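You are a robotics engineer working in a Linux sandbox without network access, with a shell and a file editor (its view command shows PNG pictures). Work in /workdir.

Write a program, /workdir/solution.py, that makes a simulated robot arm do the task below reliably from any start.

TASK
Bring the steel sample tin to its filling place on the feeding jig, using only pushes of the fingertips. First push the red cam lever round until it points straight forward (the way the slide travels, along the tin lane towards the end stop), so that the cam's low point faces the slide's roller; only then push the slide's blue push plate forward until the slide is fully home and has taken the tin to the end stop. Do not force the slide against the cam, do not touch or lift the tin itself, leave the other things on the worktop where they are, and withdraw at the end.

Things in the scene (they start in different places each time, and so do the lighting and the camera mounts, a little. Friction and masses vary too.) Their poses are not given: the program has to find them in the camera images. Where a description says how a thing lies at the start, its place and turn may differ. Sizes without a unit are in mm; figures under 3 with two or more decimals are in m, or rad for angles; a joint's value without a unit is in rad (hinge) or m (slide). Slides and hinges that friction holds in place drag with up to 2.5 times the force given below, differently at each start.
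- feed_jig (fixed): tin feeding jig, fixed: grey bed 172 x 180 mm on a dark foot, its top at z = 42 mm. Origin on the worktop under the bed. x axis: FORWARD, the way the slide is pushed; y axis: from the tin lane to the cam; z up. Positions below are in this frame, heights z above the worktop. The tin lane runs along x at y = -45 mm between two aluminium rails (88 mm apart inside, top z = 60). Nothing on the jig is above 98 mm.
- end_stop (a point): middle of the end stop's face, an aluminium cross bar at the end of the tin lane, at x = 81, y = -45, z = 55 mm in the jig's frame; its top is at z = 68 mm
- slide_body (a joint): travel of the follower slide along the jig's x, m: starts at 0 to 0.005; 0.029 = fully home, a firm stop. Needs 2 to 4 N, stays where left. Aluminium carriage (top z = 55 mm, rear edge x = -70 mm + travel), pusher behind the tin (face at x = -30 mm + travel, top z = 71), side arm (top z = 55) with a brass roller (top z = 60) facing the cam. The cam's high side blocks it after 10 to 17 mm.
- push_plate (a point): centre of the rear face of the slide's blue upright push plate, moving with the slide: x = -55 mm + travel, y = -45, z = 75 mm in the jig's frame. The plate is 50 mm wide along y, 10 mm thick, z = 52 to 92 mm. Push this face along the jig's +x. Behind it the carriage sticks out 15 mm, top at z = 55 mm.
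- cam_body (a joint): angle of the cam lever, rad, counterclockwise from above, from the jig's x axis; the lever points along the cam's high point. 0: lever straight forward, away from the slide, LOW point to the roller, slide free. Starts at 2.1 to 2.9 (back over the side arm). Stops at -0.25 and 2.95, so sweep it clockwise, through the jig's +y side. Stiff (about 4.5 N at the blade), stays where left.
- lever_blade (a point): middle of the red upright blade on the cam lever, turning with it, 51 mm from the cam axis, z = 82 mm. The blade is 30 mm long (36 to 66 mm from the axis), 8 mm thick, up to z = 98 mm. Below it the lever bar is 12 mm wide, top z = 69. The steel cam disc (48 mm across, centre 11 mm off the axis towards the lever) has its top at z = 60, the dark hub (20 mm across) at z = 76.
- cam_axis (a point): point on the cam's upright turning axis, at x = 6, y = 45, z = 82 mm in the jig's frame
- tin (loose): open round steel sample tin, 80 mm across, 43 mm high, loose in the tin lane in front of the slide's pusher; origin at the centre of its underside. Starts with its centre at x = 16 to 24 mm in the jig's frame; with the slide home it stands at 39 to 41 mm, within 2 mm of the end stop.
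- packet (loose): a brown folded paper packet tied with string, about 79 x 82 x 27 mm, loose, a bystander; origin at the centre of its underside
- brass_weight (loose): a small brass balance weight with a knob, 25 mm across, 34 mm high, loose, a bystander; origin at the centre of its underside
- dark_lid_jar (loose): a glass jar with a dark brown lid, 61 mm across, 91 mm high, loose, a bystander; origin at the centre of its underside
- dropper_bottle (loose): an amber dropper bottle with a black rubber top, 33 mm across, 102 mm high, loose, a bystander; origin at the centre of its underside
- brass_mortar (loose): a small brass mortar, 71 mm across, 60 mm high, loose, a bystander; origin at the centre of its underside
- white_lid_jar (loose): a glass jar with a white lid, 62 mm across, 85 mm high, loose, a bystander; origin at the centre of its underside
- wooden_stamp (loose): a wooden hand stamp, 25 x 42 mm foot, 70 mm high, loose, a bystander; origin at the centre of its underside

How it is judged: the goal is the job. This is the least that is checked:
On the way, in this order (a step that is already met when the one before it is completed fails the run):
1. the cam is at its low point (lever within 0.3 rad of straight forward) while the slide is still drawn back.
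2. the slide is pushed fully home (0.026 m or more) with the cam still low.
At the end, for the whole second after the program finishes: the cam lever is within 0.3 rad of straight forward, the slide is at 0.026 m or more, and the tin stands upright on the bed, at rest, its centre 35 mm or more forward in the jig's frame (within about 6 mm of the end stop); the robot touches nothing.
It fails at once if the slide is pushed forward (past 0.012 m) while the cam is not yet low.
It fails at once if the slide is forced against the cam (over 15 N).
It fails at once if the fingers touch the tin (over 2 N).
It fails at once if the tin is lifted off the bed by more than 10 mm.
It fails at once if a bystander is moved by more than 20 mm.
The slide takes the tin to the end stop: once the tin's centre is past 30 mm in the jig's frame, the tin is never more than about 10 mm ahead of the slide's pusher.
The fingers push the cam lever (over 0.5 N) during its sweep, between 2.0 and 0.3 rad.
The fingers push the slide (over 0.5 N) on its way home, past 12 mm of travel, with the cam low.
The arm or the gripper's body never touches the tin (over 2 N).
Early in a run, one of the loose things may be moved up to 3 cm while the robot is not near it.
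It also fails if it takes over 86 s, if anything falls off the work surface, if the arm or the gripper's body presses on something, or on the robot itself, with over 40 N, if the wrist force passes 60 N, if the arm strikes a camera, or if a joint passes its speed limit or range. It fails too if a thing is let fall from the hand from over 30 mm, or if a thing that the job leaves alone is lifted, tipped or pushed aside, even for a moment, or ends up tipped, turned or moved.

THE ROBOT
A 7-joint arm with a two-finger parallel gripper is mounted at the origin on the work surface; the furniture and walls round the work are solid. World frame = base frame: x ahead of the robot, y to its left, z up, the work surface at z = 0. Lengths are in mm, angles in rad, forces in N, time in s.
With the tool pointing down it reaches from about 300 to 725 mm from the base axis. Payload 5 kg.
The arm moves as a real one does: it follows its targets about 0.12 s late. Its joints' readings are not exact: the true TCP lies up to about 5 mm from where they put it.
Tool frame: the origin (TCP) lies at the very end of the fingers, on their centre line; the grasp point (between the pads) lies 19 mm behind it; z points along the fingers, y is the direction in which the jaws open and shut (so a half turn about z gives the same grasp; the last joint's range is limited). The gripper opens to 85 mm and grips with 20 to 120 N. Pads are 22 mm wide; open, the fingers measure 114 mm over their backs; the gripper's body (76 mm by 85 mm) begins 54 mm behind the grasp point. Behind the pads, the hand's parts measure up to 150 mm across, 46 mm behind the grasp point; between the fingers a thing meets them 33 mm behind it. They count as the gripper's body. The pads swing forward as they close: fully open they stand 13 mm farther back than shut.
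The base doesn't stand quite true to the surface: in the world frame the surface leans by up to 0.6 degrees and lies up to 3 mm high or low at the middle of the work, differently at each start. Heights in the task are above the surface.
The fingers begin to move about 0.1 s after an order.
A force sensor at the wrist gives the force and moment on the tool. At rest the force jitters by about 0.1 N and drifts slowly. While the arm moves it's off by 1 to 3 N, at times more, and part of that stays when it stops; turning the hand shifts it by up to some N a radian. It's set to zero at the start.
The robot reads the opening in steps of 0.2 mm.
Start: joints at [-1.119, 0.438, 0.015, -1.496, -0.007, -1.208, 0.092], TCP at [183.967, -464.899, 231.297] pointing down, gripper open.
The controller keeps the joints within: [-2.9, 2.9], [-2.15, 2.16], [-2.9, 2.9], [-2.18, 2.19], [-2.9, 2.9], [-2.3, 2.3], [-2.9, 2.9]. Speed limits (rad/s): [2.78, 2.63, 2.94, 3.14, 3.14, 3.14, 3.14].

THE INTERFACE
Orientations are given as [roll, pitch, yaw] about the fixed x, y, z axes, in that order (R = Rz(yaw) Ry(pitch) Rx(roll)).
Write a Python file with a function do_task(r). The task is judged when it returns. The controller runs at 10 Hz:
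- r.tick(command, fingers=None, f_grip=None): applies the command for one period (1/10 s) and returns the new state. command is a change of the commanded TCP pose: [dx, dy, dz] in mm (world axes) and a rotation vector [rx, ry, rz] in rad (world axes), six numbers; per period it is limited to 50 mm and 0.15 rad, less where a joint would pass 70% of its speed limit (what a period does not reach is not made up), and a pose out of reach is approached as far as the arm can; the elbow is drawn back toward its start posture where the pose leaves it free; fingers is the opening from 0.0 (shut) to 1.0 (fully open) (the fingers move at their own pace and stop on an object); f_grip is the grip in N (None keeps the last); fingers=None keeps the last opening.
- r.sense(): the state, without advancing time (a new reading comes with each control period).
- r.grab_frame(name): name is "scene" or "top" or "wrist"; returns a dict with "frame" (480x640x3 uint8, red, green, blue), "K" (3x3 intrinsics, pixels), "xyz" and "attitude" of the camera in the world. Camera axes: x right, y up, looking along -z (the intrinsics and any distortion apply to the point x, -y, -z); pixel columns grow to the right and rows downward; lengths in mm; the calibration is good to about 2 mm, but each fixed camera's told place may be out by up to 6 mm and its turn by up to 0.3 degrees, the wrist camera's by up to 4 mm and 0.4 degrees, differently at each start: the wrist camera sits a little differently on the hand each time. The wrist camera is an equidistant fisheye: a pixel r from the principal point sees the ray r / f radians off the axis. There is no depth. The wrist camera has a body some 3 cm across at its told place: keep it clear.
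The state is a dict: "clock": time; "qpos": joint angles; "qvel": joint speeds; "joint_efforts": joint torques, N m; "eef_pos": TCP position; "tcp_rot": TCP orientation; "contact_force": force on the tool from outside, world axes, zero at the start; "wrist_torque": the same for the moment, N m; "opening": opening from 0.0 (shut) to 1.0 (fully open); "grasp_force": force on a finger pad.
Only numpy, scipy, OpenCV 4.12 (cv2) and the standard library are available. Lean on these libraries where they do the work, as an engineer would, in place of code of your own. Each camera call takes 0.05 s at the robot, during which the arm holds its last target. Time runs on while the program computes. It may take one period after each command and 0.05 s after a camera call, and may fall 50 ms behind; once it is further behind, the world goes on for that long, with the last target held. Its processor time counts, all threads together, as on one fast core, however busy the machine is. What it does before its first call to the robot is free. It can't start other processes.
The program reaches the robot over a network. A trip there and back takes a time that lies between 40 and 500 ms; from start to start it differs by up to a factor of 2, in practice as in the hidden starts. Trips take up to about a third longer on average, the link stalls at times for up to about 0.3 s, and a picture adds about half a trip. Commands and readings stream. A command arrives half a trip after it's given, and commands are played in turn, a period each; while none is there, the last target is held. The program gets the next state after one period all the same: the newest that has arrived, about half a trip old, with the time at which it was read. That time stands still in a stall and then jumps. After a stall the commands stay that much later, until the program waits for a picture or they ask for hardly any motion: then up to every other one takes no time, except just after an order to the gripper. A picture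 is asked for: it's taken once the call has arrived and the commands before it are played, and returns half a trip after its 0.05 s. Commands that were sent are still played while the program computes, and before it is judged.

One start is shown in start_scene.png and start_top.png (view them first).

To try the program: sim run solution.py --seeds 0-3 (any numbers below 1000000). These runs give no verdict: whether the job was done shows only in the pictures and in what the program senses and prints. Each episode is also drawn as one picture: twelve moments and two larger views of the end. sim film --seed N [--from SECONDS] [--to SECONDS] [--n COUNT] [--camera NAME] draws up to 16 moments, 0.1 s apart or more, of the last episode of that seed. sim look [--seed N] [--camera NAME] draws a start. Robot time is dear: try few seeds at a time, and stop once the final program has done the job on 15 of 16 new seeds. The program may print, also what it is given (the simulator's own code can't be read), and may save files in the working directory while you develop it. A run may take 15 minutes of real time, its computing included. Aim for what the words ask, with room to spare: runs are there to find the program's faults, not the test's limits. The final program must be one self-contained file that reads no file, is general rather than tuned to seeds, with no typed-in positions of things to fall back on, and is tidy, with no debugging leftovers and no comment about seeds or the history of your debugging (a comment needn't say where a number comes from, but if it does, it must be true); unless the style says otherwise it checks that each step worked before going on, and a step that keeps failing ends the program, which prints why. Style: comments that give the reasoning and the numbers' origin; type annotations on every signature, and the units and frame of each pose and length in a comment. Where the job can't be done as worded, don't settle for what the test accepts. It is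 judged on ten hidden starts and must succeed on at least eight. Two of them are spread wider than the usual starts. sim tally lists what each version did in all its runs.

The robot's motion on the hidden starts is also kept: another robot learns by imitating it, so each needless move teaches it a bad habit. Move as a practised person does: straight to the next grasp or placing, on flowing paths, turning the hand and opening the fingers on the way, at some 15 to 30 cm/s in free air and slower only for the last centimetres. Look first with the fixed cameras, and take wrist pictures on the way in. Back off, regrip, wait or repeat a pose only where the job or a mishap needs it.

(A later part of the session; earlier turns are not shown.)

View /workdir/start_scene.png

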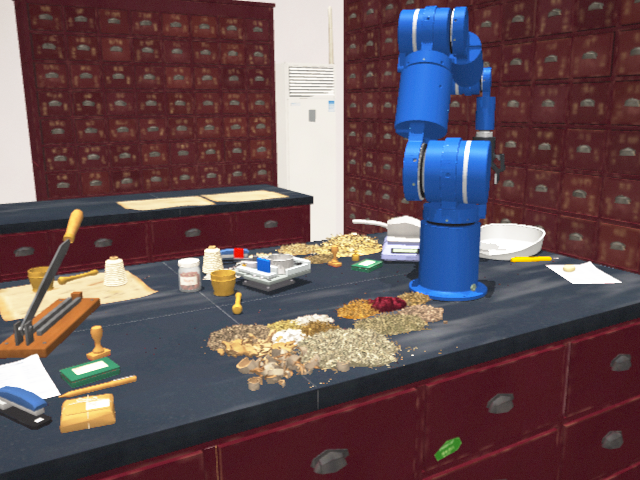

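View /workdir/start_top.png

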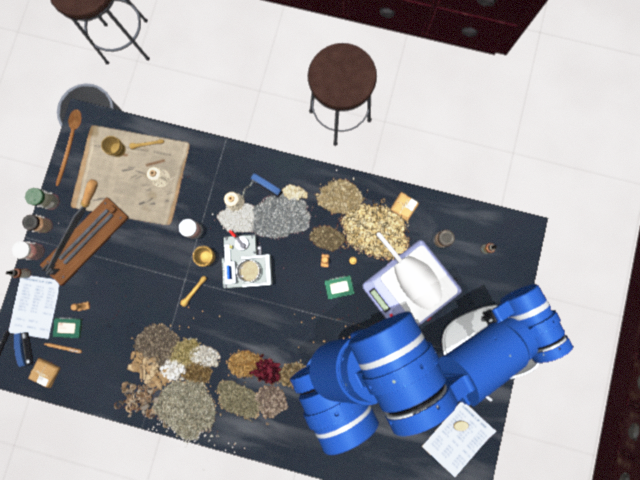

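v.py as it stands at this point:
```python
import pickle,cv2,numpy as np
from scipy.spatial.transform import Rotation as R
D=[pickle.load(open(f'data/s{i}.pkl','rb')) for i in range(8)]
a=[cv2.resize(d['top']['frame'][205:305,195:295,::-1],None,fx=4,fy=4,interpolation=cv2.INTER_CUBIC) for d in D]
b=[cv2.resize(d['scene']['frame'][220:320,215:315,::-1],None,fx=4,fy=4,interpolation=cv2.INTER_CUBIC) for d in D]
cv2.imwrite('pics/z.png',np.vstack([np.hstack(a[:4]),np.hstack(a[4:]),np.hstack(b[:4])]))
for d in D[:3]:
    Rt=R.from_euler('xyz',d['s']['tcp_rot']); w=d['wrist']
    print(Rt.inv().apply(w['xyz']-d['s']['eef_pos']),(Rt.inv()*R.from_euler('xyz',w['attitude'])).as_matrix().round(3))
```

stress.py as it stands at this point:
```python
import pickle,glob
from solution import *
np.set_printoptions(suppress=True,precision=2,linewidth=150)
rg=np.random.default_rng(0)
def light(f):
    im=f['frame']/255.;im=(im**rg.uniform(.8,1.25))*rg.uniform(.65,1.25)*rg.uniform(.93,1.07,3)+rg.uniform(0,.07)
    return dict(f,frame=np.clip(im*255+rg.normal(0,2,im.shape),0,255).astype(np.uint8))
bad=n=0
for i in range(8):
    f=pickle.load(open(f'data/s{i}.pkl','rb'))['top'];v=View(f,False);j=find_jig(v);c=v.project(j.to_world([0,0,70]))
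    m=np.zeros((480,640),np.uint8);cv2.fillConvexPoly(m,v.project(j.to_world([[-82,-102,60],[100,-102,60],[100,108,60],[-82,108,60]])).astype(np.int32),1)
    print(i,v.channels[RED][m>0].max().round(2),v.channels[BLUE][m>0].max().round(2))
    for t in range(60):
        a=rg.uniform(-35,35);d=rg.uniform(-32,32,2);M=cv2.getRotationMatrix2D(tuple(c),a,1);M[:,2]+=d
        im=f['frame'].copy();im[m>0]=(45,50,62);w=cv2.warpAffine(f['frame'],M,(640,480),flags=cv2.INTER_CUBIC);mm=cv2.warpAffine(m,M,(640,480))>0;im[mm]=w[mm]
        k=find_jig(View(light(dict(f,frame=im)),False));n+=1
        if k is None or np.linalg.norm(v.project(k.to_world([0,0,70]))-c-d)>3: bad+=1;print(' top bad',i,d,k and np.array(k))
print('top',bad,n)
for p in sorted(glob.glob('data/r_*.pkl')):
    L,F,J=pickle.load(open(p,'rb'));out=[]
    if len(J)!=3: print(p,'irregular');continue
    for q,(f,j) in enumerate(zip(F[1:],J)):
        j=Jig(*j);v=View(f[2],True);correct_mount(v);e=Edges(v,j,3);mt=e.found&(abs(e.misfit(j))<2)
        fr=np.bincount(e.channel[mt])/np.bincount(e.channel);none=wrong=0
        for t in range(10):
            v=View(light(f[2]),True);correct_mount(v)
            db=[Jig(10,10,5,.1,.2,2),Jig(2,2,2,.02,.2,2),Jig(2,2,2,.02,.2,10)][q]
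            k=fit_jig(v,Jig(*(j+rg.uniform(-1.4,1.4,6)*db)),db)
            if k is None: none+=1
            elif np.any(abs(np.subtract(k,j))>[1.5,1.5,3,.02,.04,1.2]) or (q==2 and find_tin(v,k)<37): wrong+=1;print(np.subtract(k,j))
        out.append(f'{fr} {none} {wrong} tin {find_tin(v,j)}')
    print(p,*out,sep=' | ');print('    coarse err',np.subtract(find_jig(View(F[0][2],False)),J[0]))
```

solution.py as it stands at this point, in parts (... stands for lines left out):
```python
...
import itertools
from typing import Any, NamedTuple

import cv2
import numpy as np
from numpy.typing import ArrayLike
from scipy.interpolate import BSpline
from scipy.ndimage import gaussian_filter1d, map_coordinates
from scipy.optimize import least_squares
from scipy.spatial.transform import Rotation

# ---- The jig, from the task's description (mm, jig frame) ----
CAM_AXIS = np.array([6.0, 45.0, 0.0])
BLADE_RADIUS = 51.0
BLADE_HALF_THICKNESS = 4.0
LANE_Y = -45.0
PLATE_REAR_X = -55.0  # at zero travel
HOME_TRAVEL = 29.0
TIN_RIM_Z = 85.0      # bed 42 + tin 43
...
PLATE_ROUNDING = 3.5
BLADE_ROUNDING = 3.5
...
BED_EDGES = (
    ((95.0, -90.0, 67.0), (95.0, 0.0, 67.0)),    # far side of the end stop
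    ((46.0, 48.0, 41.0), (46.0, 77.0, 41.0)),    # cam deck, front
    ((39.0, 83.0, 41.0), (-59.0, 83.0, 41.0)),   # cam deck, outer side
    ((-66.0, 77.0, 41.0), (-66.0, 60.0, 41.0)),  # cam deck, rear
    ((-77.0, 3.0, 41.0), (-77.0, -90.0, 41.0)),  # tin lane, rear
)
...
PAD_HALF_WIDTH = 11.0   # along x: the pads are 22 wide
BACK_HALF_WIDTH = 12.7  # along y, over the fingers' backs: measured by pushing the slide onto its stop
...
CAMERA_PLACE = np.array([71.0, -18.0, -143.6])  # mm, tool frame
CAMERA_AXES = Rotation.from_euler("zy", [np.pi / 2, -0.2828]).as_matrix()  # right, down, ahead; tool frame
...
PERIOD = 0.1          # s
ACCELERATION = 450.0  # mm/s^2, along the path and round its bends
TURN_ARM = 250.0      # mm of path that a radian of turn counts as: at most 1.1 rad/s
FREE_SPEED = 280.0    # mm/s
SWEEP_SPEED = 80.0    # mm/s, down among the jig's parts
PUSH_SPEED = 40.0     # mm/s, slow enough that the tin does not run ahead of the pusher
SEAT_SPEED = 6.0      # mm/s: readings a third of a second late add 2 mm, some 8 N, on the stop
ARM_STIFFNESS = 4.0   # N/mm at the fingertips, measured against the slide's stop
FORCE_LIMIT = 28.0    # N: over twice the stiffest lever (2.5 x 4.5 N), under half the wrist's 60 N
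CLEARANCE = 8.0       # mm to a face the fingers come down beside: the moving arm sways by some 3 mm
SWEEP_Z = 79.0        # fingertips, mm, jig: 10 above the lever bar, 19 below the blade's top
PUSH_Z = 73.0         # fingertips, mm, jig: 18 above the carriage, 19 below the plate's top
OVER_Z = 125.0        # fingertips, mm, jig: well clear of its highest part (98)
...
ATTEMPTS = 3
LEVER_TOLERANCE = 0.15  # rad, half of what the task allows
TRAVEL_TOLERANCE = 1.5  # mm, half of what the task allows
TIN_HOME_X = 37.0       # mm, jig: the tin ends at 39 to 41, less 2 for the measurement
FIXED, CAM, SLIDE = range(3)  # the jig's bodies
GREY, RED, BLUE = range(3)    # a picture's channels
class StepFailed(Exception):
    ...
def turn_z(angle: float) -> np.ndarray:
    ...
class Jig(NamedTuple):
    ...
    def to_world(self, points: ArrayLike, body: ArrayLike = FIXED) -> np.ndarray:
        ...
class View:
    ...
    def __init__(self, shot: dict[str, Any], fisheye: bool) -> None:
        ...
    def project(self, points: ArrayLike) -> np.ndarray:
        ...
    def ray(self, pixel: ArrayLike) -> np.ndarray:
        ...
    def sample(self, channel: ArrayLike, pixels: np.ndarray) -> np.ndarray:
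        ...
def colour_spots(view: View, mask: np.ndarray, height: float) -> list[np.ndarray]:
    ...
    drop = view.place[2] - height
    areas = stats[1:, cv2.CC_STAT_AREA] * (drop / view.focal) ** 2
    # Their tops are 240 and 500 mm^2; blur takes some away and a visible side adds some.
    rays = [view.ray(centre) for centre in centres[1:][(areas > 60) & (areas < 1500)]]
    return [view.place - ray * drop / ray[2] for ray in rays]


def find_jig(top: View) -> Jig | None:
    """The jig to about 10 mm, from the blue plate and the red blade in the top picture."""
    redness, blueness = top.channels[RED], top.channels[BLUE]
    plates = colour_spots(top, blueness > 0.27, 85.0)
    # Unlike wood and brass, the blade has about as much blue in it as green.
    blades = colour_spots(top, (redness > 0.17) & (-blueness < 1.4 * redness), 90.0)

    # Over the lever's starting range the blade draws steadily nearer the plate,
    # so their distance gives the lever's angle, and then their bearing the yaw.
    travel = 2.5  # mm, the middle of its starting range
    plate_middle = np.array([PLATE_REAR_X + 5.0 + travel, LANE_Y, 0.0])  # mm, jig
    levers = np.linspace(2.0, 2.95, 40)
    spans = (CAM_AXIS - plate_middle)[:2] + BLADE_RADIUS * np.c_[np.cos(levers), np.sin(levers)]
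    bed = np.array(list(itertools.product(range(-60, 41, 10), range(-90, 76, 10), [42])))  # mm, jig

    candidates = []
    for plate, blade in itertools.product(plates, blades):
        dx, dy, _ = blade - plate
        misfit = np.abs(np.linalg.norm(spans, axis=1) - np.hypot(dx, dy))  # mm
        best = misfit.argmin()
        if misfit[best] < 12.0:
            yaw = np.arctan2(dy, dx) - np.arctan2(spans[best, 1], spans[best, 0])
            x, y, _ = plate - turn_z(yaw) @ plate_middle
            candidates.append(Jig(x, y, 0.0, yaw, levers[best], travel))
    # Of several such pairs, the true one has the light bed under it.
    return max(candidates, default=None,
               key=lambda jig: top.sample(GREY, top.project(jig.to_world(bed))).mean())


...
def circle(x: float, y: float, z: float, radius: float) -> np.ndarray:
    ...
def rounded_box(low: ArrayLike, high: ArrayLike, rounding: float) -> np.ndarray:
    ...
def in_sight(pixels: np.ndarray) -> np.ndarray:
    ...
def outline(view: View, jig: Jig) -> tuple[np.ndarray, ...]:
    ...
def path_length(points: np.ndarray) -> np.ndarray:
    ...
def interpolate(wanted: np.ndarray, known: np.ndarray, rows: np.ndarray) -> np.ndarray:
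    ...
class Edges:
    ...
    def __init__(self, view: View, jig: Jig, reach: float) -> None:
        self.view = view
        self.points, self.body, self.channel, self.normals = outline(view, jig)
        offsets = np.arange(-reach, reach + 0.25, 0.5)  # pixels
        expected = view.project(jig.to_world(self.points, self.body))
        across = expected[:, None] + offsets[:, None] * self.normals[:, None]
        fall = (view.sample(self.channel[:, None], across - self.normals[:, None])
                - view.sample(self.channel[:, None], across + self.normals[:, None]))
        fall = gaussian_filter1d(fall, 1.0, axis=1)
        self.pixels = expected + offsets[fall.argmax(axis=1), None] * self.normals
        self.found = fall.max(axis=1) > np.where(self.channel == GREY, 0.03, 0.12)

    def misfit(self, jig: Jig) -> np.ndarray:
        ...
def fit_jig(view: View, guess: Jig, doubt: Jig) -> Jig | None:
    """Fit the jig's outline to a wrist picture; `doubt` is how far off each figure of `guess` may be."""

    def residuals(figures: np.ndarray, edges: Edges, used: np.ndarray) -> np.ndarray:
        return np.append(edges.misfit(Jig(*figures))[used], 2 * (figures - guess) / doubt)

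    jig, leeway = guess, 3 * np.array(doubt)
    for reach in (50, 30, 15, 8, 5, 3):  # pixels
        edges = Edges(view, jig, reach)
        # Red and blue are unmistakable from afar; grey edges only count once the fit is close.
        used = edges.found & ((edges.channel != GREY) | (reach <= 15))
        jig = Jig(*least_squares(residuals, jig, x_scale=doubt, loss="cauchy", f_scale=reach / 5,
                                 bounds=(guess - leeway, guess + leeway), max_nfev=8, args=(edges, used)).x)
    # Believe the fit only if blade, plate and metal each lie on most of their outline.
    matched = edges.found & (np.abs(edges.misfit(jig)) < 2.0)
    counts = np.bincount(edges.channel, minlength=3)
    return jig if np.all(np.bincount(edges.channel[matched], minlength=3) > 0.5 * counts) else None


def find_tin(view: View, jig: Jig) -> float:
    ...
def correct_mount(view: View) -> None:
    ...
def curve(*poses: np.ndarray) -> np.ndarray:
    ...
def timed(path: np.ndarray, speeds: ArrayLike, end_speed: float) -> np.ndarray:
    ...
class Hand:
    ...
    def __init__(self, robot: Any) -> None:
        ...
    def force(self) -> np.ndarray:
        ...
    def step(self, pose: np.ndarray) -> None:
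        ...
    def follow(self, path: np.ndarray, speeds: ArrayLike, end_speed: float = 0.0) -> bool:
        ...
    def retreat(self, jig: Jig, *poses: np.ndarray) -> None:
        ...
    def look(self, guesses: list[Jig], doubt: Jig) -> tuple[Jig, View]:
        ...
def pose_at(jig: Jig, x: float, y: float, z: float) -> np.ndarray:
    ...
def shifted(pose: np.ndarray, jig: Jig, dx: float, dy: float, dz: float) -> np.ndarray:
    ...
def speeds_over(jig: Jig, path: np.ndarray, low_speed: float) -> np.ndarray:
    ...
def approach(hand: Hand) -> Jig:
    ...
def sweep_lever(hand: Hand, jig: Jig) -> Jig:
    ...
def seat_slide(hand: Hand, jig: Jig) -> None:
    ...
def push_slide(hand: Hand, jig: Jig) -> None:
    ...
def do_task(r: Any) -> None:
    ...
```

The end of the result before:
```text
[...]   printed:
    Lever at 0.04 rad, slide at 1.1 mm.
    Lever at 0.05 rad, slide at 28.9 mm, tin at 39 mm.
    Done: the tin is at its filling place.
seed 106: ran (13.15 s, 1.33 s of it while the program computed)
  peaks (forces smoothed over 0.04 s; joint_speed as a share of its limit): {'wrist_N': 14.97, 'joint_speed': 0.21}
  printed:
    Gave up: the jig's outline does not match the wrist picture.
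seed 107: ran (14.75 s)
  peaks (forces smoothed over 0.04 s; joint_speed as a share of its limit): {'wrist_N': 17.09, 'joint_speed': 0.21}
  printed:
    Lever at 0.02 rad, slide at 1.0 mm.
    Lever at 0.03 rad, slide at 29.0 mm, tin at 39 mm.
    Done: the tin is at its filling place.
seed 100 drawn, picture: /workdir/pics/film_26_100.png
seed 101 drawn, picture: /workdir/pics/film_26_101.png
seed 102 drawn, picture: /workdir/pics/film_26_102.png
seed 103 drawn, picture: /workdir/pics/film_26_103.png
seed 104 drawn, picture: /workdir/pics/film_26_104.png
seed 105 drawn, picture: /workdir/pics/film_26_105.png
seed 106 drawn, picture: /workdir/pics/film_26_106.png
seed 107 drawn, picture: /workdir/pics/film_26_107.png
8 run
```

```bash
cd /workdir; cat solution.py logwrap.py > dev.py; sim run dev.py --seeds 106 | uniq -c; cat > dbg.py <<'E'
import pickle,glob,os
src=open('solution.py').read().replace("    return jig if np.all(","    print(np.round(jig,2),counts,np.bincount(edges.channel[matched],minlength=3));return jig\n    return jig if np.all(")
exec(src)
p=max(glob.glob('data/r_*'),key=os.path.getmtime);L,F,J=pickle.load(open(p,'rb'));ims=[]
for f,g in ((F[1],Jig(*J[0])),(F[2],Jig(*J[0])._replace(lever=0))):
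    v=View(f[2],True);correct_mount(v);j=fit_jig(v,g,Jig(2,2,2,.02,.2,2));e=Edges(v,j,3);im=cv2.resize(f[2]['frame'][...,::-1],None,fx=1.5,fy=1.5)
    for q,m in zip(v.project(j.to_world(e.points,e.body)),e.found&(abs(e.misfit(j))<2)): cv2.circle(im,tuple(np.round(q*1.5).astype(int)),1,(0,255,0) if m else (255,0,255),-1)
    ims.append(im)
cv2.imwrite('pics/z.png',np.hstack(ims))
E
python3 dbg.py
```

View /workdir/pics/z.png

```text
      1 seed 106: ran (16.92 s, 0.72 s of it while the program computed)
      1   peaks (forces smoothed over 0.04 s; joint_speed as a share of its limit): {'wrist_N': 21.21, 'joint_speed': 0.21}
      1   printed:
      1     mount [ 2.  -2.2  1.1]
      1     fit [434.72, 328.96, 0.22, -1.71, 2.35, 0.25]
     16     fit None
      1     fit [434.44, 327.78, -0.54, -1.71, 0.04, 0.52]
      1     Lever at 0.04 rad, slide at 0.5 mm.
      1     fit [434.3, 328.43, -1.19, -1.71, 0.04, 29.37]
      1     Lever at 0.04 rad, slide at 29.4 mm, tin at 39 mm.
      1     Done: the tin is at its filling place.
      1     log 302562 t0 0.3667
      1 seed 106 drawn, picture: /workdir/pics/film_27_106.png
      1 1 run
[ 4.3473e+02  3.2895e+02  2.2000e-01 -1.7100e+00  2.3500e+00  2.8000e-01] [198  33  51] [179  33  32]
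[ 4.3439e+02  3.2775e+02 -6.0000e-01 -1.7200e+00  4.0000e-02  5.8000e-01] [225  41  35] [194  38  16]
```

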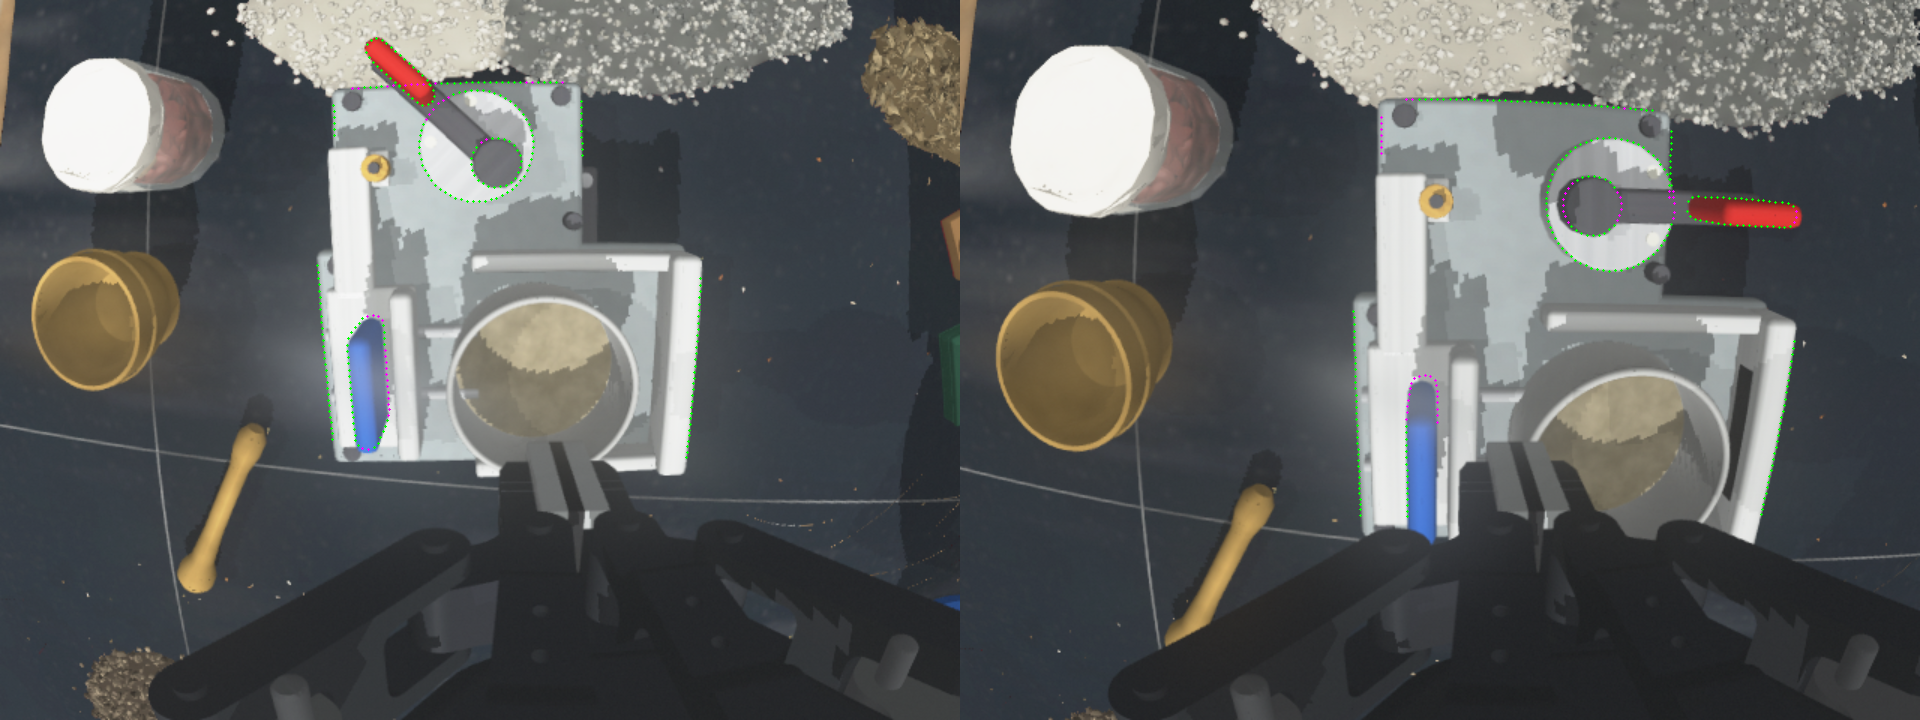

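```bash
cd /workdir; python3 - <<'E'
s=open('stress.py').read()
s=s.replace("def light(f):\n    im=f['frame']/255.;","""def light(f,c,sg):
    Y,X=np.mgrid[:480,:640];c=c+rg.normal(0,sg/3,2);al=(rg.uniform(.2,.55)*np.exp(-((X-c[0])**2+(Y-c[1])**2)/2/sg**2))[...,None]
    im=f['frame']/255.;im=im*(1-al)+al*rg.uniform(.6,.9);""")
s=s.replace("light(dict(f,frame=im))","light(dict(f,frame=im),c+d,40)").replace("light(f[2])","light(f[2],v.project([j.to_world([-50,-45,80],SLIDE),j.to_world([51,0,90],CAM),j.to_world([20,-90,80])][t%3]),55)").replace("range(10)","range(18)").replace(">3: bad",">4: bad")
s=s.replace("        out.append(","""        v=View(f[2],True);correct_mount(v)
        for g in (j._replace(lever=abs(j.lever-1.0)),j._replace(lever=abs(j.lever-2.0)),j._replace(travel=29-j.travel),j._replace(x=j.x+50),j._replace(y=j.y+45)):
            k=fit_jig(v,g,db)
            if k is not None and np.any(abs(np.subtract(k,j))>[2,2,3,.02,.05,1.5]): print('FALSE ACCEPT',q,np.subtract(k,j))
        out.append(""")
open('stress.py','w').write(s)
E
echo BEFORE; python3 stress.py | grep -E '^top|^data'
python3 - <<'E'
s=open('solution.py').read()
a=s.index("    plates = colour_spots");b=s.index("    # Over the lever's starting")
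s=s[:a]+'''    # Glare on the lens can pale the colours, so they are sought at several strengths.
    plates, blades = [], []
    for strength in (1.0, 0.6, 0.35):
        plates += colour_spots(top, blueness > 0.27 * strength, 85.0)
        # Unlike wood and brass, the blade has about as much blue in it as green.
        blades += colour_spots(top, (redness > 0.17 * strength) & (-blueness < 1.4 * redness), 90.0)

'''+s[b:]
s=s.replace("    bed = np.array(list(itertools.product(range(-60, 41, 10), range(-90, 76, 10), [42])))  # mm, jig\n","")
a=s.index("    candidates = []\n");b=s.index("\n\n# ---",a)
s=s[:a]+'''    lengths = np.linalg.norm(spans, axis=1)  # mm
    distances = cdist(np.reshape(plates, (-1, 3)), np.reshape(blades, (-1, 3)))  # mm

    candidates = []
    for i, j in np.argwhere((distances > lengths.min() - 12.0) & (distances < lengths.max() + 12.0)):
        dx, dy, _ = blades[j] - plates[i]
        best = np.abs(lengths - distances[i, j]).argmin()
        yaw = np.arctan2(dy, dx) - np.arctan2(spans[best, 1], spans[best, 0])
        x, y, _ = plates[i] - turn_z(yaw) @ plate_middle
        candidates.append(Jig(x, y, 0.0, yaw, levers[best], travel))
    jig = max(candidates, key=lambda candidate: bed_match(top, candidate), default=None)
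    return jig if jig is not None and bed_match(top, jig) > 0.2 else None
'''+s[b:]
s=s.replace("np.sin(levers)]\n\n    lengths","np.sin(levers)]\n    lengths")
s=s.replace('''def find_jig(''','''def bed_match(top: View, jig: Jig) -> float:
    """Correlation of the top picture with a light, L-shaped bed on darker ground at this place."""
    x, y = np.mgrid[-100:125:10, -120:110:10].reshape(2, -1)  # mm, jig
    lane = (x > -77) & (x < 95) & (y > -97) & (y < 8)
    deck = (x > -66) & (x < 46) & (y > 8) & (y < 83)
    grey = top.sample(GREY, top.project(jig.to_world(np.c_[x, y, np.full(x.size, 42.0)])))
    return float(np.corrcoef(grey, lane | deck)[0, 1])


def find_jig(''')
s=s.replace("from scipy.spatial.transform","from scipy.spatial.distance import cdist\nfrom scipy.spatial.transform")
s=s.replace("fall.max(axis=1) > np.where(self.channel == GREY, 0.03, 0.12)","fall.max(axis=1) > 0.03  # low enough for an edge paled by glare")
s=s.replace('''    # Believe the fit only if blade, plate and metal each lie on most of their outline.
''','''    # Believe the fit only if the metal lies on most of its outline, and blade and
    # plate, which glare can pale, each on a good part of theirs.
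''').replace("counts = np.bincount(edges.channel, minlength=3)","needed = np.bincount(edges.channel, minlength=3) * [0.6, 0.4, 0.3]").replace("> 0.5 * counts","> needed")
open('solution.py','w').write(s)
E
echo AFTER; python3 stress.py; python3 -c "
from solution import *
import pickle,time
f=pickle.load(open('data/s1.pkl','rb'))['top'];t=time.process_time();v=View(f,False);j=find_jig(v);print(time.process_time()-t,bed_match(v,j))"
```

```text
BEFORE
top 139 480
data/r_302562.pkl irregular
data/r_322433.pkl | [0.91 1.   0.94] 2 1 tin 18.0 | [0.88 0.93 0.85] 5 4 tin 17.0 | [0.89 0.94 1.  ] 4 1 tin 39.0
data/r_329034.pkl | [0.88 1.   0.98] 0 0 tin 21.0 | [0.87 0.9  0.82] 0 0 tin 21.0 | [0.83 0.94 1.  ] 1 0 tin 39.0
data/r_331497.pkl | [0.93 1.   0.86] 1 0 tin 18.0 | [0.88 0.9  0.79] 3 0 tin 17.0 | [0.88 0.97 0.96] 1 0 tin 39.0
data/r_346024.pkl | [0.92 1.   0.94] 1 0 tin 23.0 | [0.87 0.93 0.8 ] 2 0 tin 23.0 | [0.92 0.91 0.96] 0 0 tin 39.0
data/r_356783.pkl | [0.91 1.   1.  ] 7 0 tin 20.0 | [0.83 0.93 0.97] 4 0 tin 21.0 | [0.84 1.   1.  ] 7 0 tin 39.0
data/r_358326.pkl | [0.92 1.   1.  ] 4 0 tin 19.0 | [0.89 0.93 0.83] 3 0 tin 19.0 | [0.95 0.94 0.96] 1 0 tin 39.0
AFTER
0 0.56 0.58
1 0.53 0.56
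2 0.51 0.53
3 0.52 0.55
4 0.5 0.58
5 0.54 0.58
6 0.46 0.49
7 0.51 0.59
top 0 480
data/r_302562.pkl irregular
[ 1.61 -2.61 -0.65  0.   -0.   -0.02]
[ 0.61 -2.74 -0.2   0.   -0.    0.02]
[ 0.6  -2.8  -0.22 -0.   -0.   -0.01]
[ 0.63 -2.79 -0.24 -0.   -0.    0.  ]
[ 0.63 -2.75 -0.17  0.   -0.    0.06]
[ 0.61 -2.81 -0.15 -0.   -0.   -0.02]
[ 0.57 -2.76 -0.16  0.   -0.    0.01]
[ 0.6  -2.81 -0.22 -0.   -0.   -0.03]
data/r_322433.pkl | [0.91 1.   0.94] 0 1 tin 18.0 | [0.88 0.93 0.85] 0 6 tin 17.0 | [0.89 0.94 1.  ] 0 1 tin 39.0
    coarse err [-3.84 -9.85  0.93 -0.01  0.08 -2.19]
data/r_329034.pkl | [0.88 1.   0.98] 0 0 tin 21.0 | [0.87 0.9  0.82] 0 0 tin 21.0 | [0.83 0.94 1.  ] 0 0 tin 39.0
    coarse err [ 1.87 -4.51  2.52  0.01  0.02 -0.29]
data/r_331497.pkl | [0.93 1.   0.86] 1 0 tin 18.0 | [0.88 0.9  0.79] 0 0 tin 17.0 | [0.88 0.97 0.96] 0 0 tin 39.0
    coarse err [ -5.13 -12.38   3.12  -0.01   0.02   2.08]
data/r_346024.pkl | [0.92 1.   0.94] 0 0 tin 23.0 | [0.87 0.93 0.8 ] 0 0 tin 23.0 | [0.92 0.91 0.96] 0 0 tin 39.0
    coarse err [ 1.98 -7.99 -2.85  0.02 -0.01 -2.2 ]
data/r_356783.pkl | [0.91 1.   1.  ] 0 0 tin 20.0 | [0.83 0.93 0.97] 0 0 tin 21.0 | [0.84 1.   1.  ] 0 0 tin 39.0
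    coarse err [-7.97 -5.35  1.79 -0.01  0.03  0.55]
data/r_358326.pkl | [0.92 1.   1.  ] 0 0 tin 19.0 | [0.89 0.93 0.83] 0 0 tin 19.0 | [0.95 0.94 0.96] 0 0 tin 39.0
    coarse err [-7.71  2.18  1.73 -0.01 -0.03  3.12]
0.07042672200000011 0.8417544380121332
```

```bash
cd /workdir; sim run solution.py --seeds 106 | grep -v -e drawn -e printed; sim run solution.py --seeds 200-207 | grep -v -e printed
```

```text
seed 106: ran (15.42 s)
  peaks (forces smoothed over 0.04 s; joint_speed as a share of its limit): {'wrist_N': 18.43, 'joint_speed': 0.21}
    Lever at 0.04 rad, slide at 0.6 mm.
    Lever at 0.04 rad, slide at 29.4 mm, tin at 39 mm.
    Done: the tin is at its filling place.
1 run
seed 200: ran (14.49 s)
  peaks (forces smoothed over 0.04 s; joint_speed as a share of its limit): {'wrist_N': 18.75, 'joint_speed': 0.21}
    Lever at 0.02 rad, slide at 1.9 mm.
    Lever at 0.02 rad, slide at 29.1 mm, tin at 39 mm.
    Done: the tin is at its filling place.
seed 201: ran (15.16 s)
  peaks (forces smoothed over 0.04 s; joint_speed as a share of its limit): {'wrist_N': 18.78, 'joint_speed': 0.2}
    Lever at 0.01 rad, slide at 4.6 mm.
    Lever at 0.03 rad, slide at 29.0 mm, tin at 39 mm.
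    Done: the tin is at its filling place.
seed 202: ran (14.46 s)
  peaks (forces smoothed over 0.04 s; joint_speed as a share of its limit): {'wrist_N': 21.38, 'joint_speed': 0.21}
    Lever at 0.02 rad, slide at 4.1 mm.
    Lever at 0.02 rad, slide at 28.9 mm, tin at 39 mm.
    Done: the tin is at its filling place.
seed 203: ran (14.73 s)
  peaks (forces smoothed over 0.04 s; joint_speed as a share of its limit): {'wrist_N': 17.84, 'joint_speed': 0.2}
    Lever at 0.02 rad, slide at 4.1 mm.
    Lever at 0.02 rad, slide at 28.7 mm, tin at 39 mm.
    Done: the tin is at its filling place.
seed 204: ran (15.19 s)
  peaks (forces smoothed over 0.04 s; joint_speed as a share of its limit): {'wrist_N': 19.16, 'joint_speed': 0.19}
    Lever at 0.02 rad, slide at 3.7 mm.
    Lever at 0.02 rad, slide at 29.3 mm, tin at 39 mm.
    Done: the tin is at its filling place.
seed 205: ran (14.17 s)
  peaks (forces smoothed over 0.04 s; joint_speed as a share of its limit): {'wrist_N': 18.1, 'joint_speed': 0.21}
    Lever at 0.04 rad, slide at 4.5 mm.
    Lever at 0.05 rad, slide at 28.9 mm, tin at 39 mm.
    Done: the tin is at its filling place.
seed 206: ran (15.17 s)
  peaks (forces smoothed over 0.04 s; joint_speed as a share of its limit): {'wrist_N': 18.24, 'joint_speed': 0.21}
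    Lever at 0.02 rad, slide at 4.1 mm.
    Lever at 0.02 rad, slide at 28.9 mm, tin at 39 mm.
    Done: the tin is at its filling place.
seed 207: ran (14.77 s)
  peaks (forces smoothed over 0.04 s; joint_speed as a share of its limit): {'wrist_N': 18.41, 'joint_speed': 0.21}
    Lever at 0.06 rad, slide at 4.6 mm.
    Lever at 0.06 rad, slide at 28.9 mm, tin at 39 mm.
    Done: the tin is at its filling place.
seed 200 drawn, picture: /workdir/pics/film_36_200.png
seed 201 drawn, picture: /workdir/pics/film_36_201.png
seed 202 drawn, picture: /workdir/pics/film_36_202.png
seed 203 drawn, picture: /workdir/pics/film_36_203.png
seed 204 drawn, picture: /workdir/pics/film_36_204.png
seed 205 drawn, picture: /workdir/pics/film_36_205.png
seed 206 drawn, picture: /workdir/pics/film_36_206.png
seed 207 drawn, picture: /workdir/pics/film_36_207.png
8 run
```

```bash
cd /workdir; sim run solution.py --seeds 208-215 | grep -v -e printed -e drawn; python3 -c "
import cv2,glob,numpy as np
im=[cv2.resize(cv2.imread(glob.glob(f'pics/film_*_{s}.png')[0])[675:,:600],(480,360)) for s in range(200,216)]
cv2.imwrite('pics/z.png',np.vstack([np.hstack(im[i:i+4]) for i in range(0,16,4)]))"; sim film --seed 202 --from 5 --to 13 --n 16 --camera wrist | tee /tmp/o; cp $(grep -o '/workdir.*png' /tmp/o) pics/f.png; sim tally | tail -8; awk 'length>120' solution.py
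```

View /workdir/pics/z.png

View /workdir/pics/f.png

```text
seed 208: ran (14.89 s)
  peaks (forces smoothed over 0.04 s; joint_speed as a share of its limit): {'wrist_N': 19.35, 'joint_speed': 0.2}
    Lever at 0.02 rad, slide at 0.5 mm.
    Lever at 0.02 rad, slide at 29.1 mm, tin at 39 mm.
    Done: the tin is at its filling place.
seed 209: ran (14.58 s)
  peaks (forces smoothed over 0.04 s; joint_speed as a share of its limit): {'wrist_N': 16.88, 'joint_speed': 0.2}
    Lever at 0.03 rad, slide at 1.0 mm.
    Lever at 0.03 rad, slide at 28.7 mm, tin at 38 mm.
    Done: the tin is at its filling place.
seed 210: ran (14.8 s)
  peaks (forces smoothed over 0.04 s; joint_speed as a share of its limit): {'wrist_N': 16.21, 'joint_speed': 0.21}
    Lever at 0.04 rad, slide at 2.7 mm.
    Lever at 0.04 rad, slide at 28.9 mm, tin at 39 mm.
    Done: the tin is at its filling place.
seed 211: ran (15.19 s)
  peaks (forces smoothed over 0.04 s; joint_speed as a share of its limit): {'wrist_N': 21.58, 'joint_speed': 0.21}
    Lever at 0.01 rad, slide at 3.1 mm.
    Lever at 0.02 rad, slide at 29.3 mm, tin at 39 mm.
    Done: the tin is at its filling place.
seed 212: ran (14.67 s)
  peaks (forces smoothed over 0.04 s; joint_speed as a share of its limit): {'wrist_N': 21.13, 'joint_speed': 0.21}
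    Lever at 0.04 rad, slide at 3.3 mm.
    Lever at 0.04 rad, slide at 28.8 mm, tin at 39 mm.
    Done: the tin is at its filling place.
seed 213: ran (14.77 s)
  peaks (forces smoothed over 0.04 s; joint_speed as a share of its limit): {'wrist_N': 18.0, 'joint_speed': 0.21}
    Lever at 0.02 rad, slide at -0.2 mm.
    Lever at 0.02 rad, slide at 29.0 mm, tin at 39 mm.
    Done: the tin is at its filling place.
seed 214: ran (14.7 s)
  peaks (forces smoothed over 0.04 s; joint_speed as a share of its limit): {'wrist_N': 17.9, 'joint_speed': 0.2}
    Lever at 0.02 rad, slide at 3.3 mm.
    Lever at 0.03 rad, slide at 29.1 mm, tin at 39 mm.
    Done: the tin is at its filling place.
seed 215: ran (14.72 s)
  peaks (forces smoothed over 0.04 s; joint_speed as a share of its limit): {'wrist_N': 19.18, 'joint_speed': 0.19}
    Lever at 0.02 rad, slide at 1.0 mm.
    Lever at 0.02 rad, slide at 28.9 mm, tin at 39 mm.
    Done: the tin is at its filling place.
8 run
picture: /workdir/pics/part_0_202.png
version 1, probe0.py: 8 runs, on seeds 0-7; peak wrist force 0 N, highest fall 0 mm, largest shift of a thing to be left alone 0 mm
version 2, probe1.py: 3 runs, on seeds 0-2; peak wrist force 1 N, highest fall 0 mm, largest shift of a thing to be left alone 0 mm
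version 3, dev.py: 2 runs, on seeds 0-1; peak wrist force 26 N, highest fall 0 mm, largest shift of a thing to be left alone 0 mm
version 4, dev.py: 4 runs, on seeds 2-5; peak wrist force 20 N, highest fall 0 mm, largest shift of a thing to be left alone 0 mm
version 5, dev.py: 1 runs, on seeds 6; peak wrist force 14 N, highest fall 0 mm, largest shift of a thing to be left alone 0 mm
version 6, solution.py: 8 runs, on seeds 100-107; peak wrist force 23 N, highest fall 0 mm, largest shift of a thing to be left alone 0 mm
version 7, dev.py: 1 runs, on seeds 106; peak wrist force 21 N, highest fall 0 mm, largest shift of a thing to be left alone 0 mm
version 8, solution.py as it stands: 17 runs, on seeds 106,200-215; peak wrist force 22 N, highest fall 0 mm, largest shift of a thing to be left alone 0 mm
```

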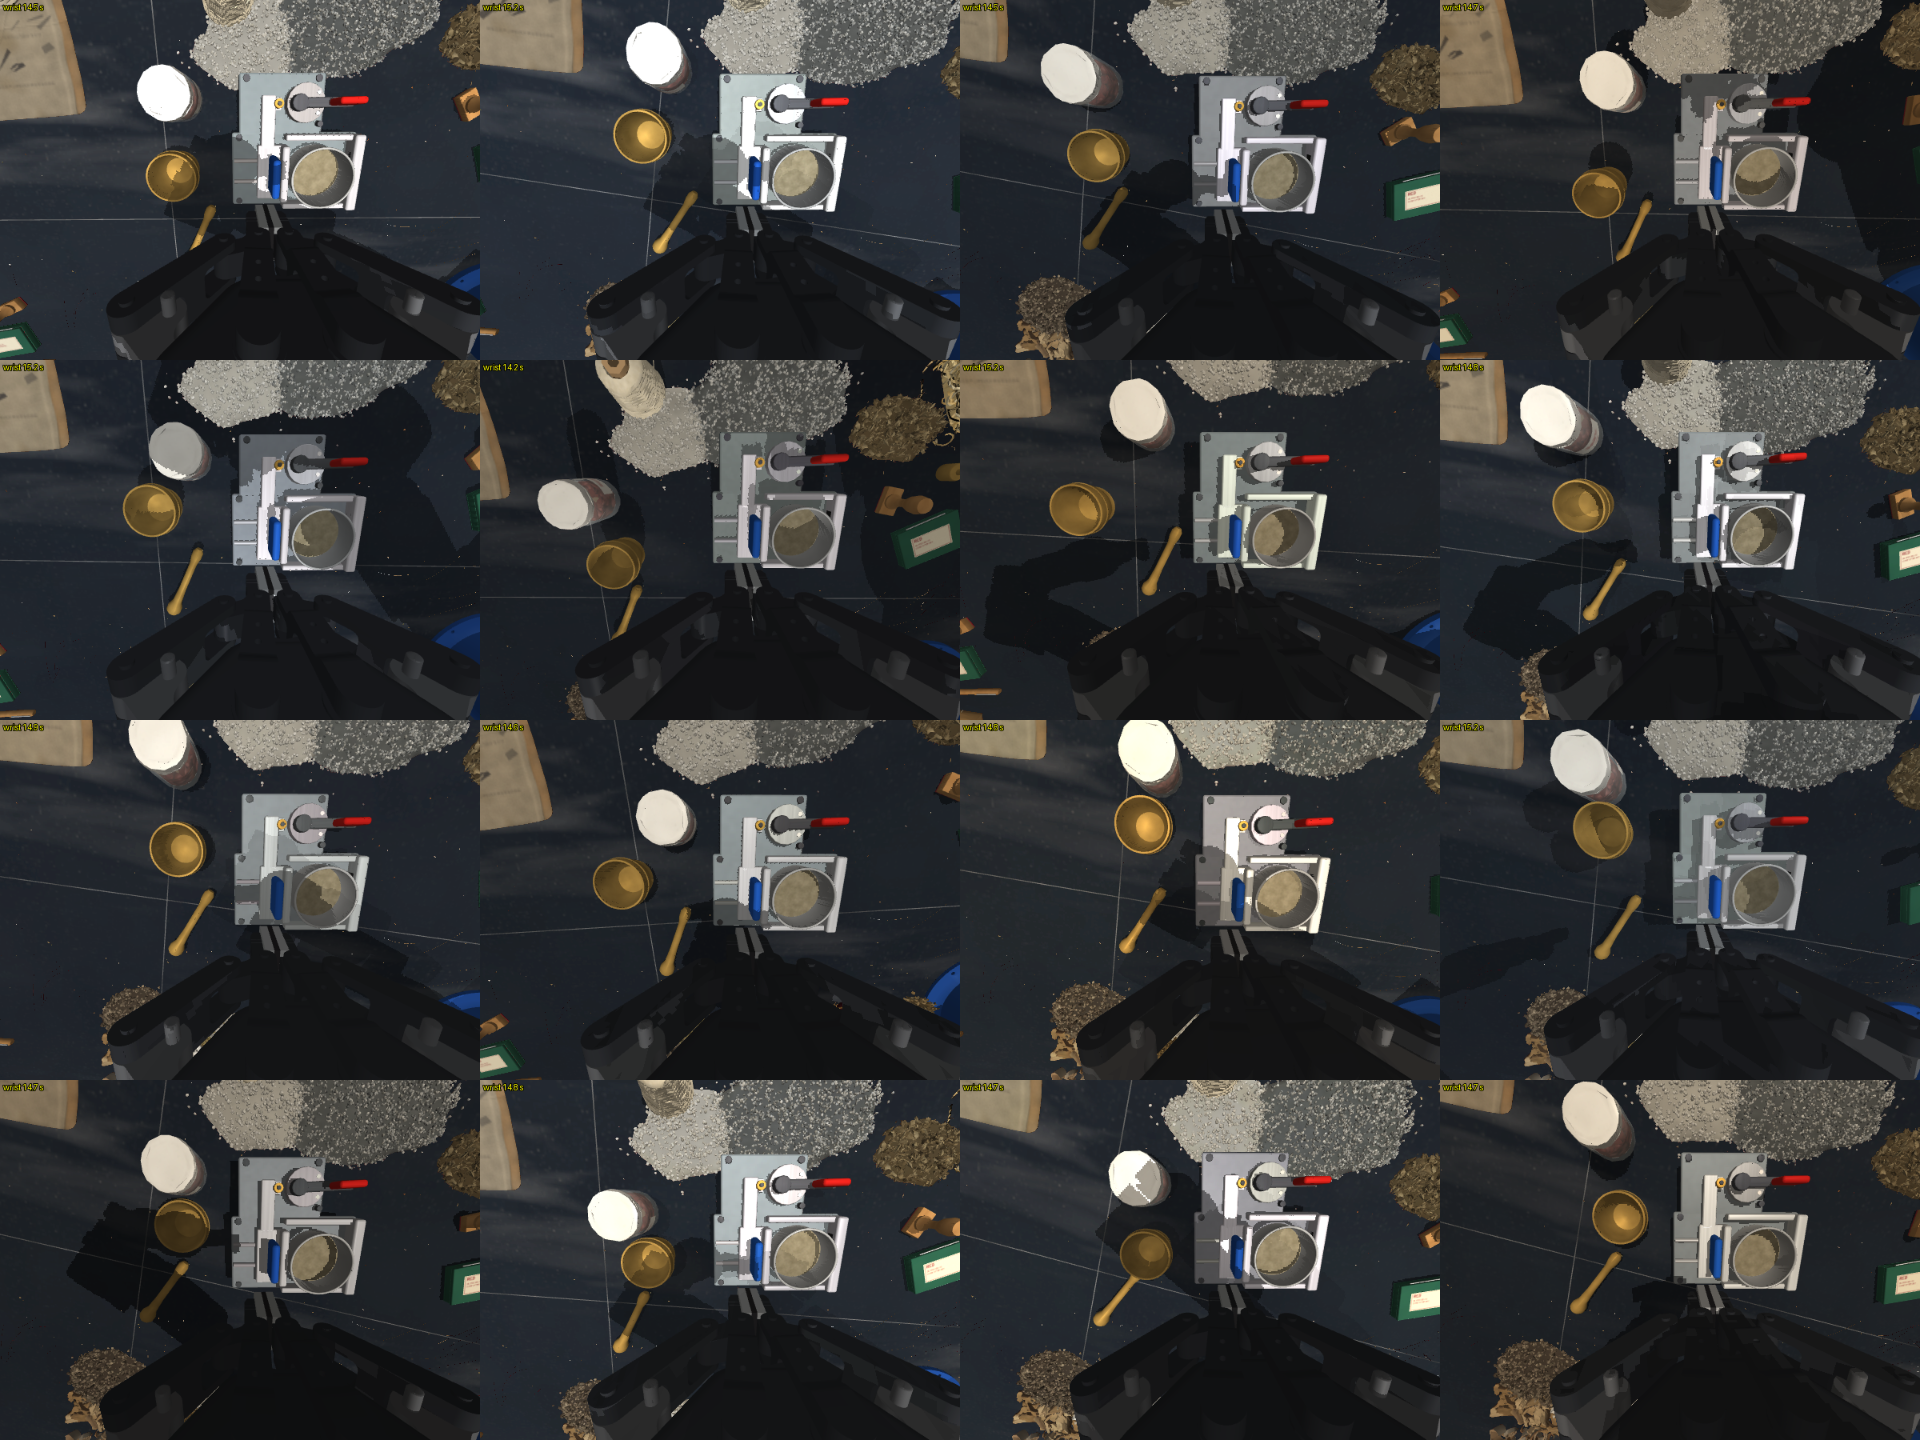

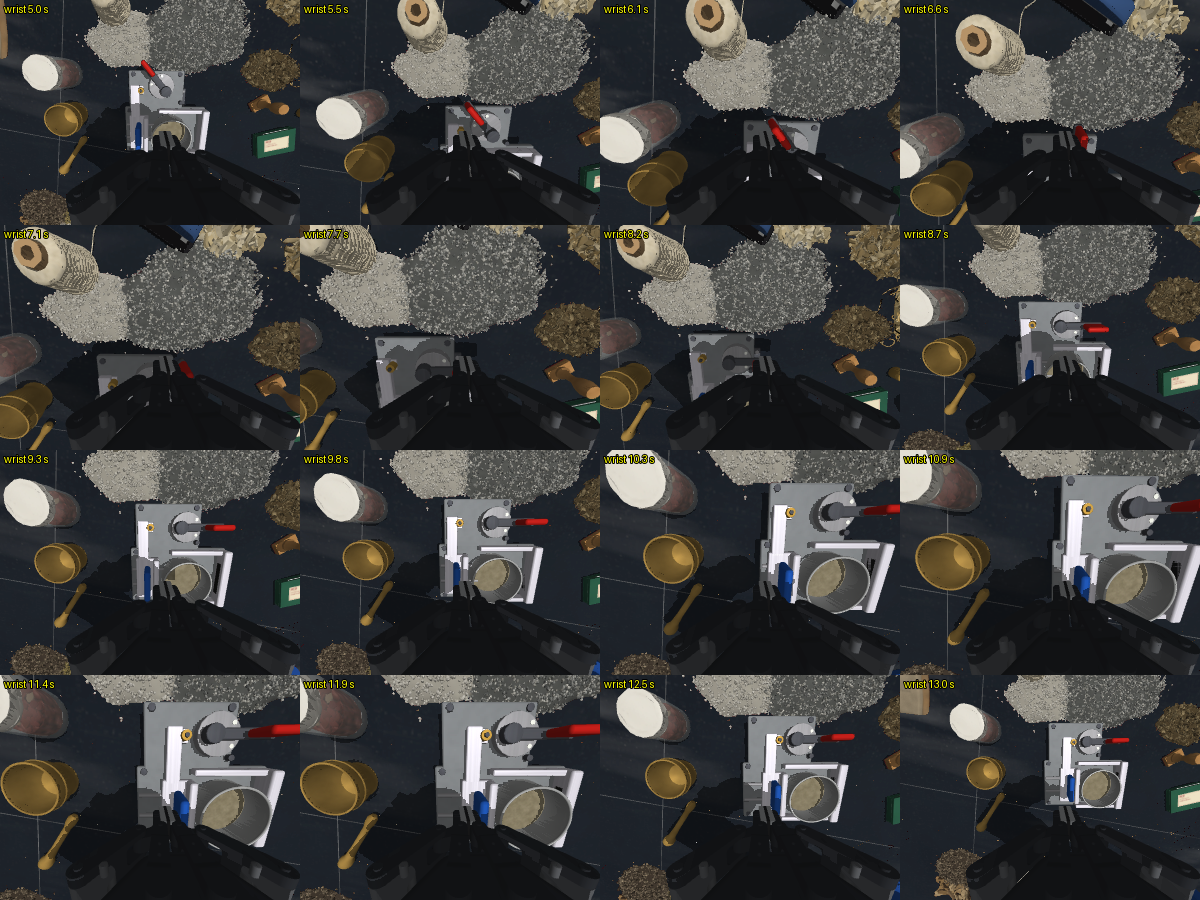

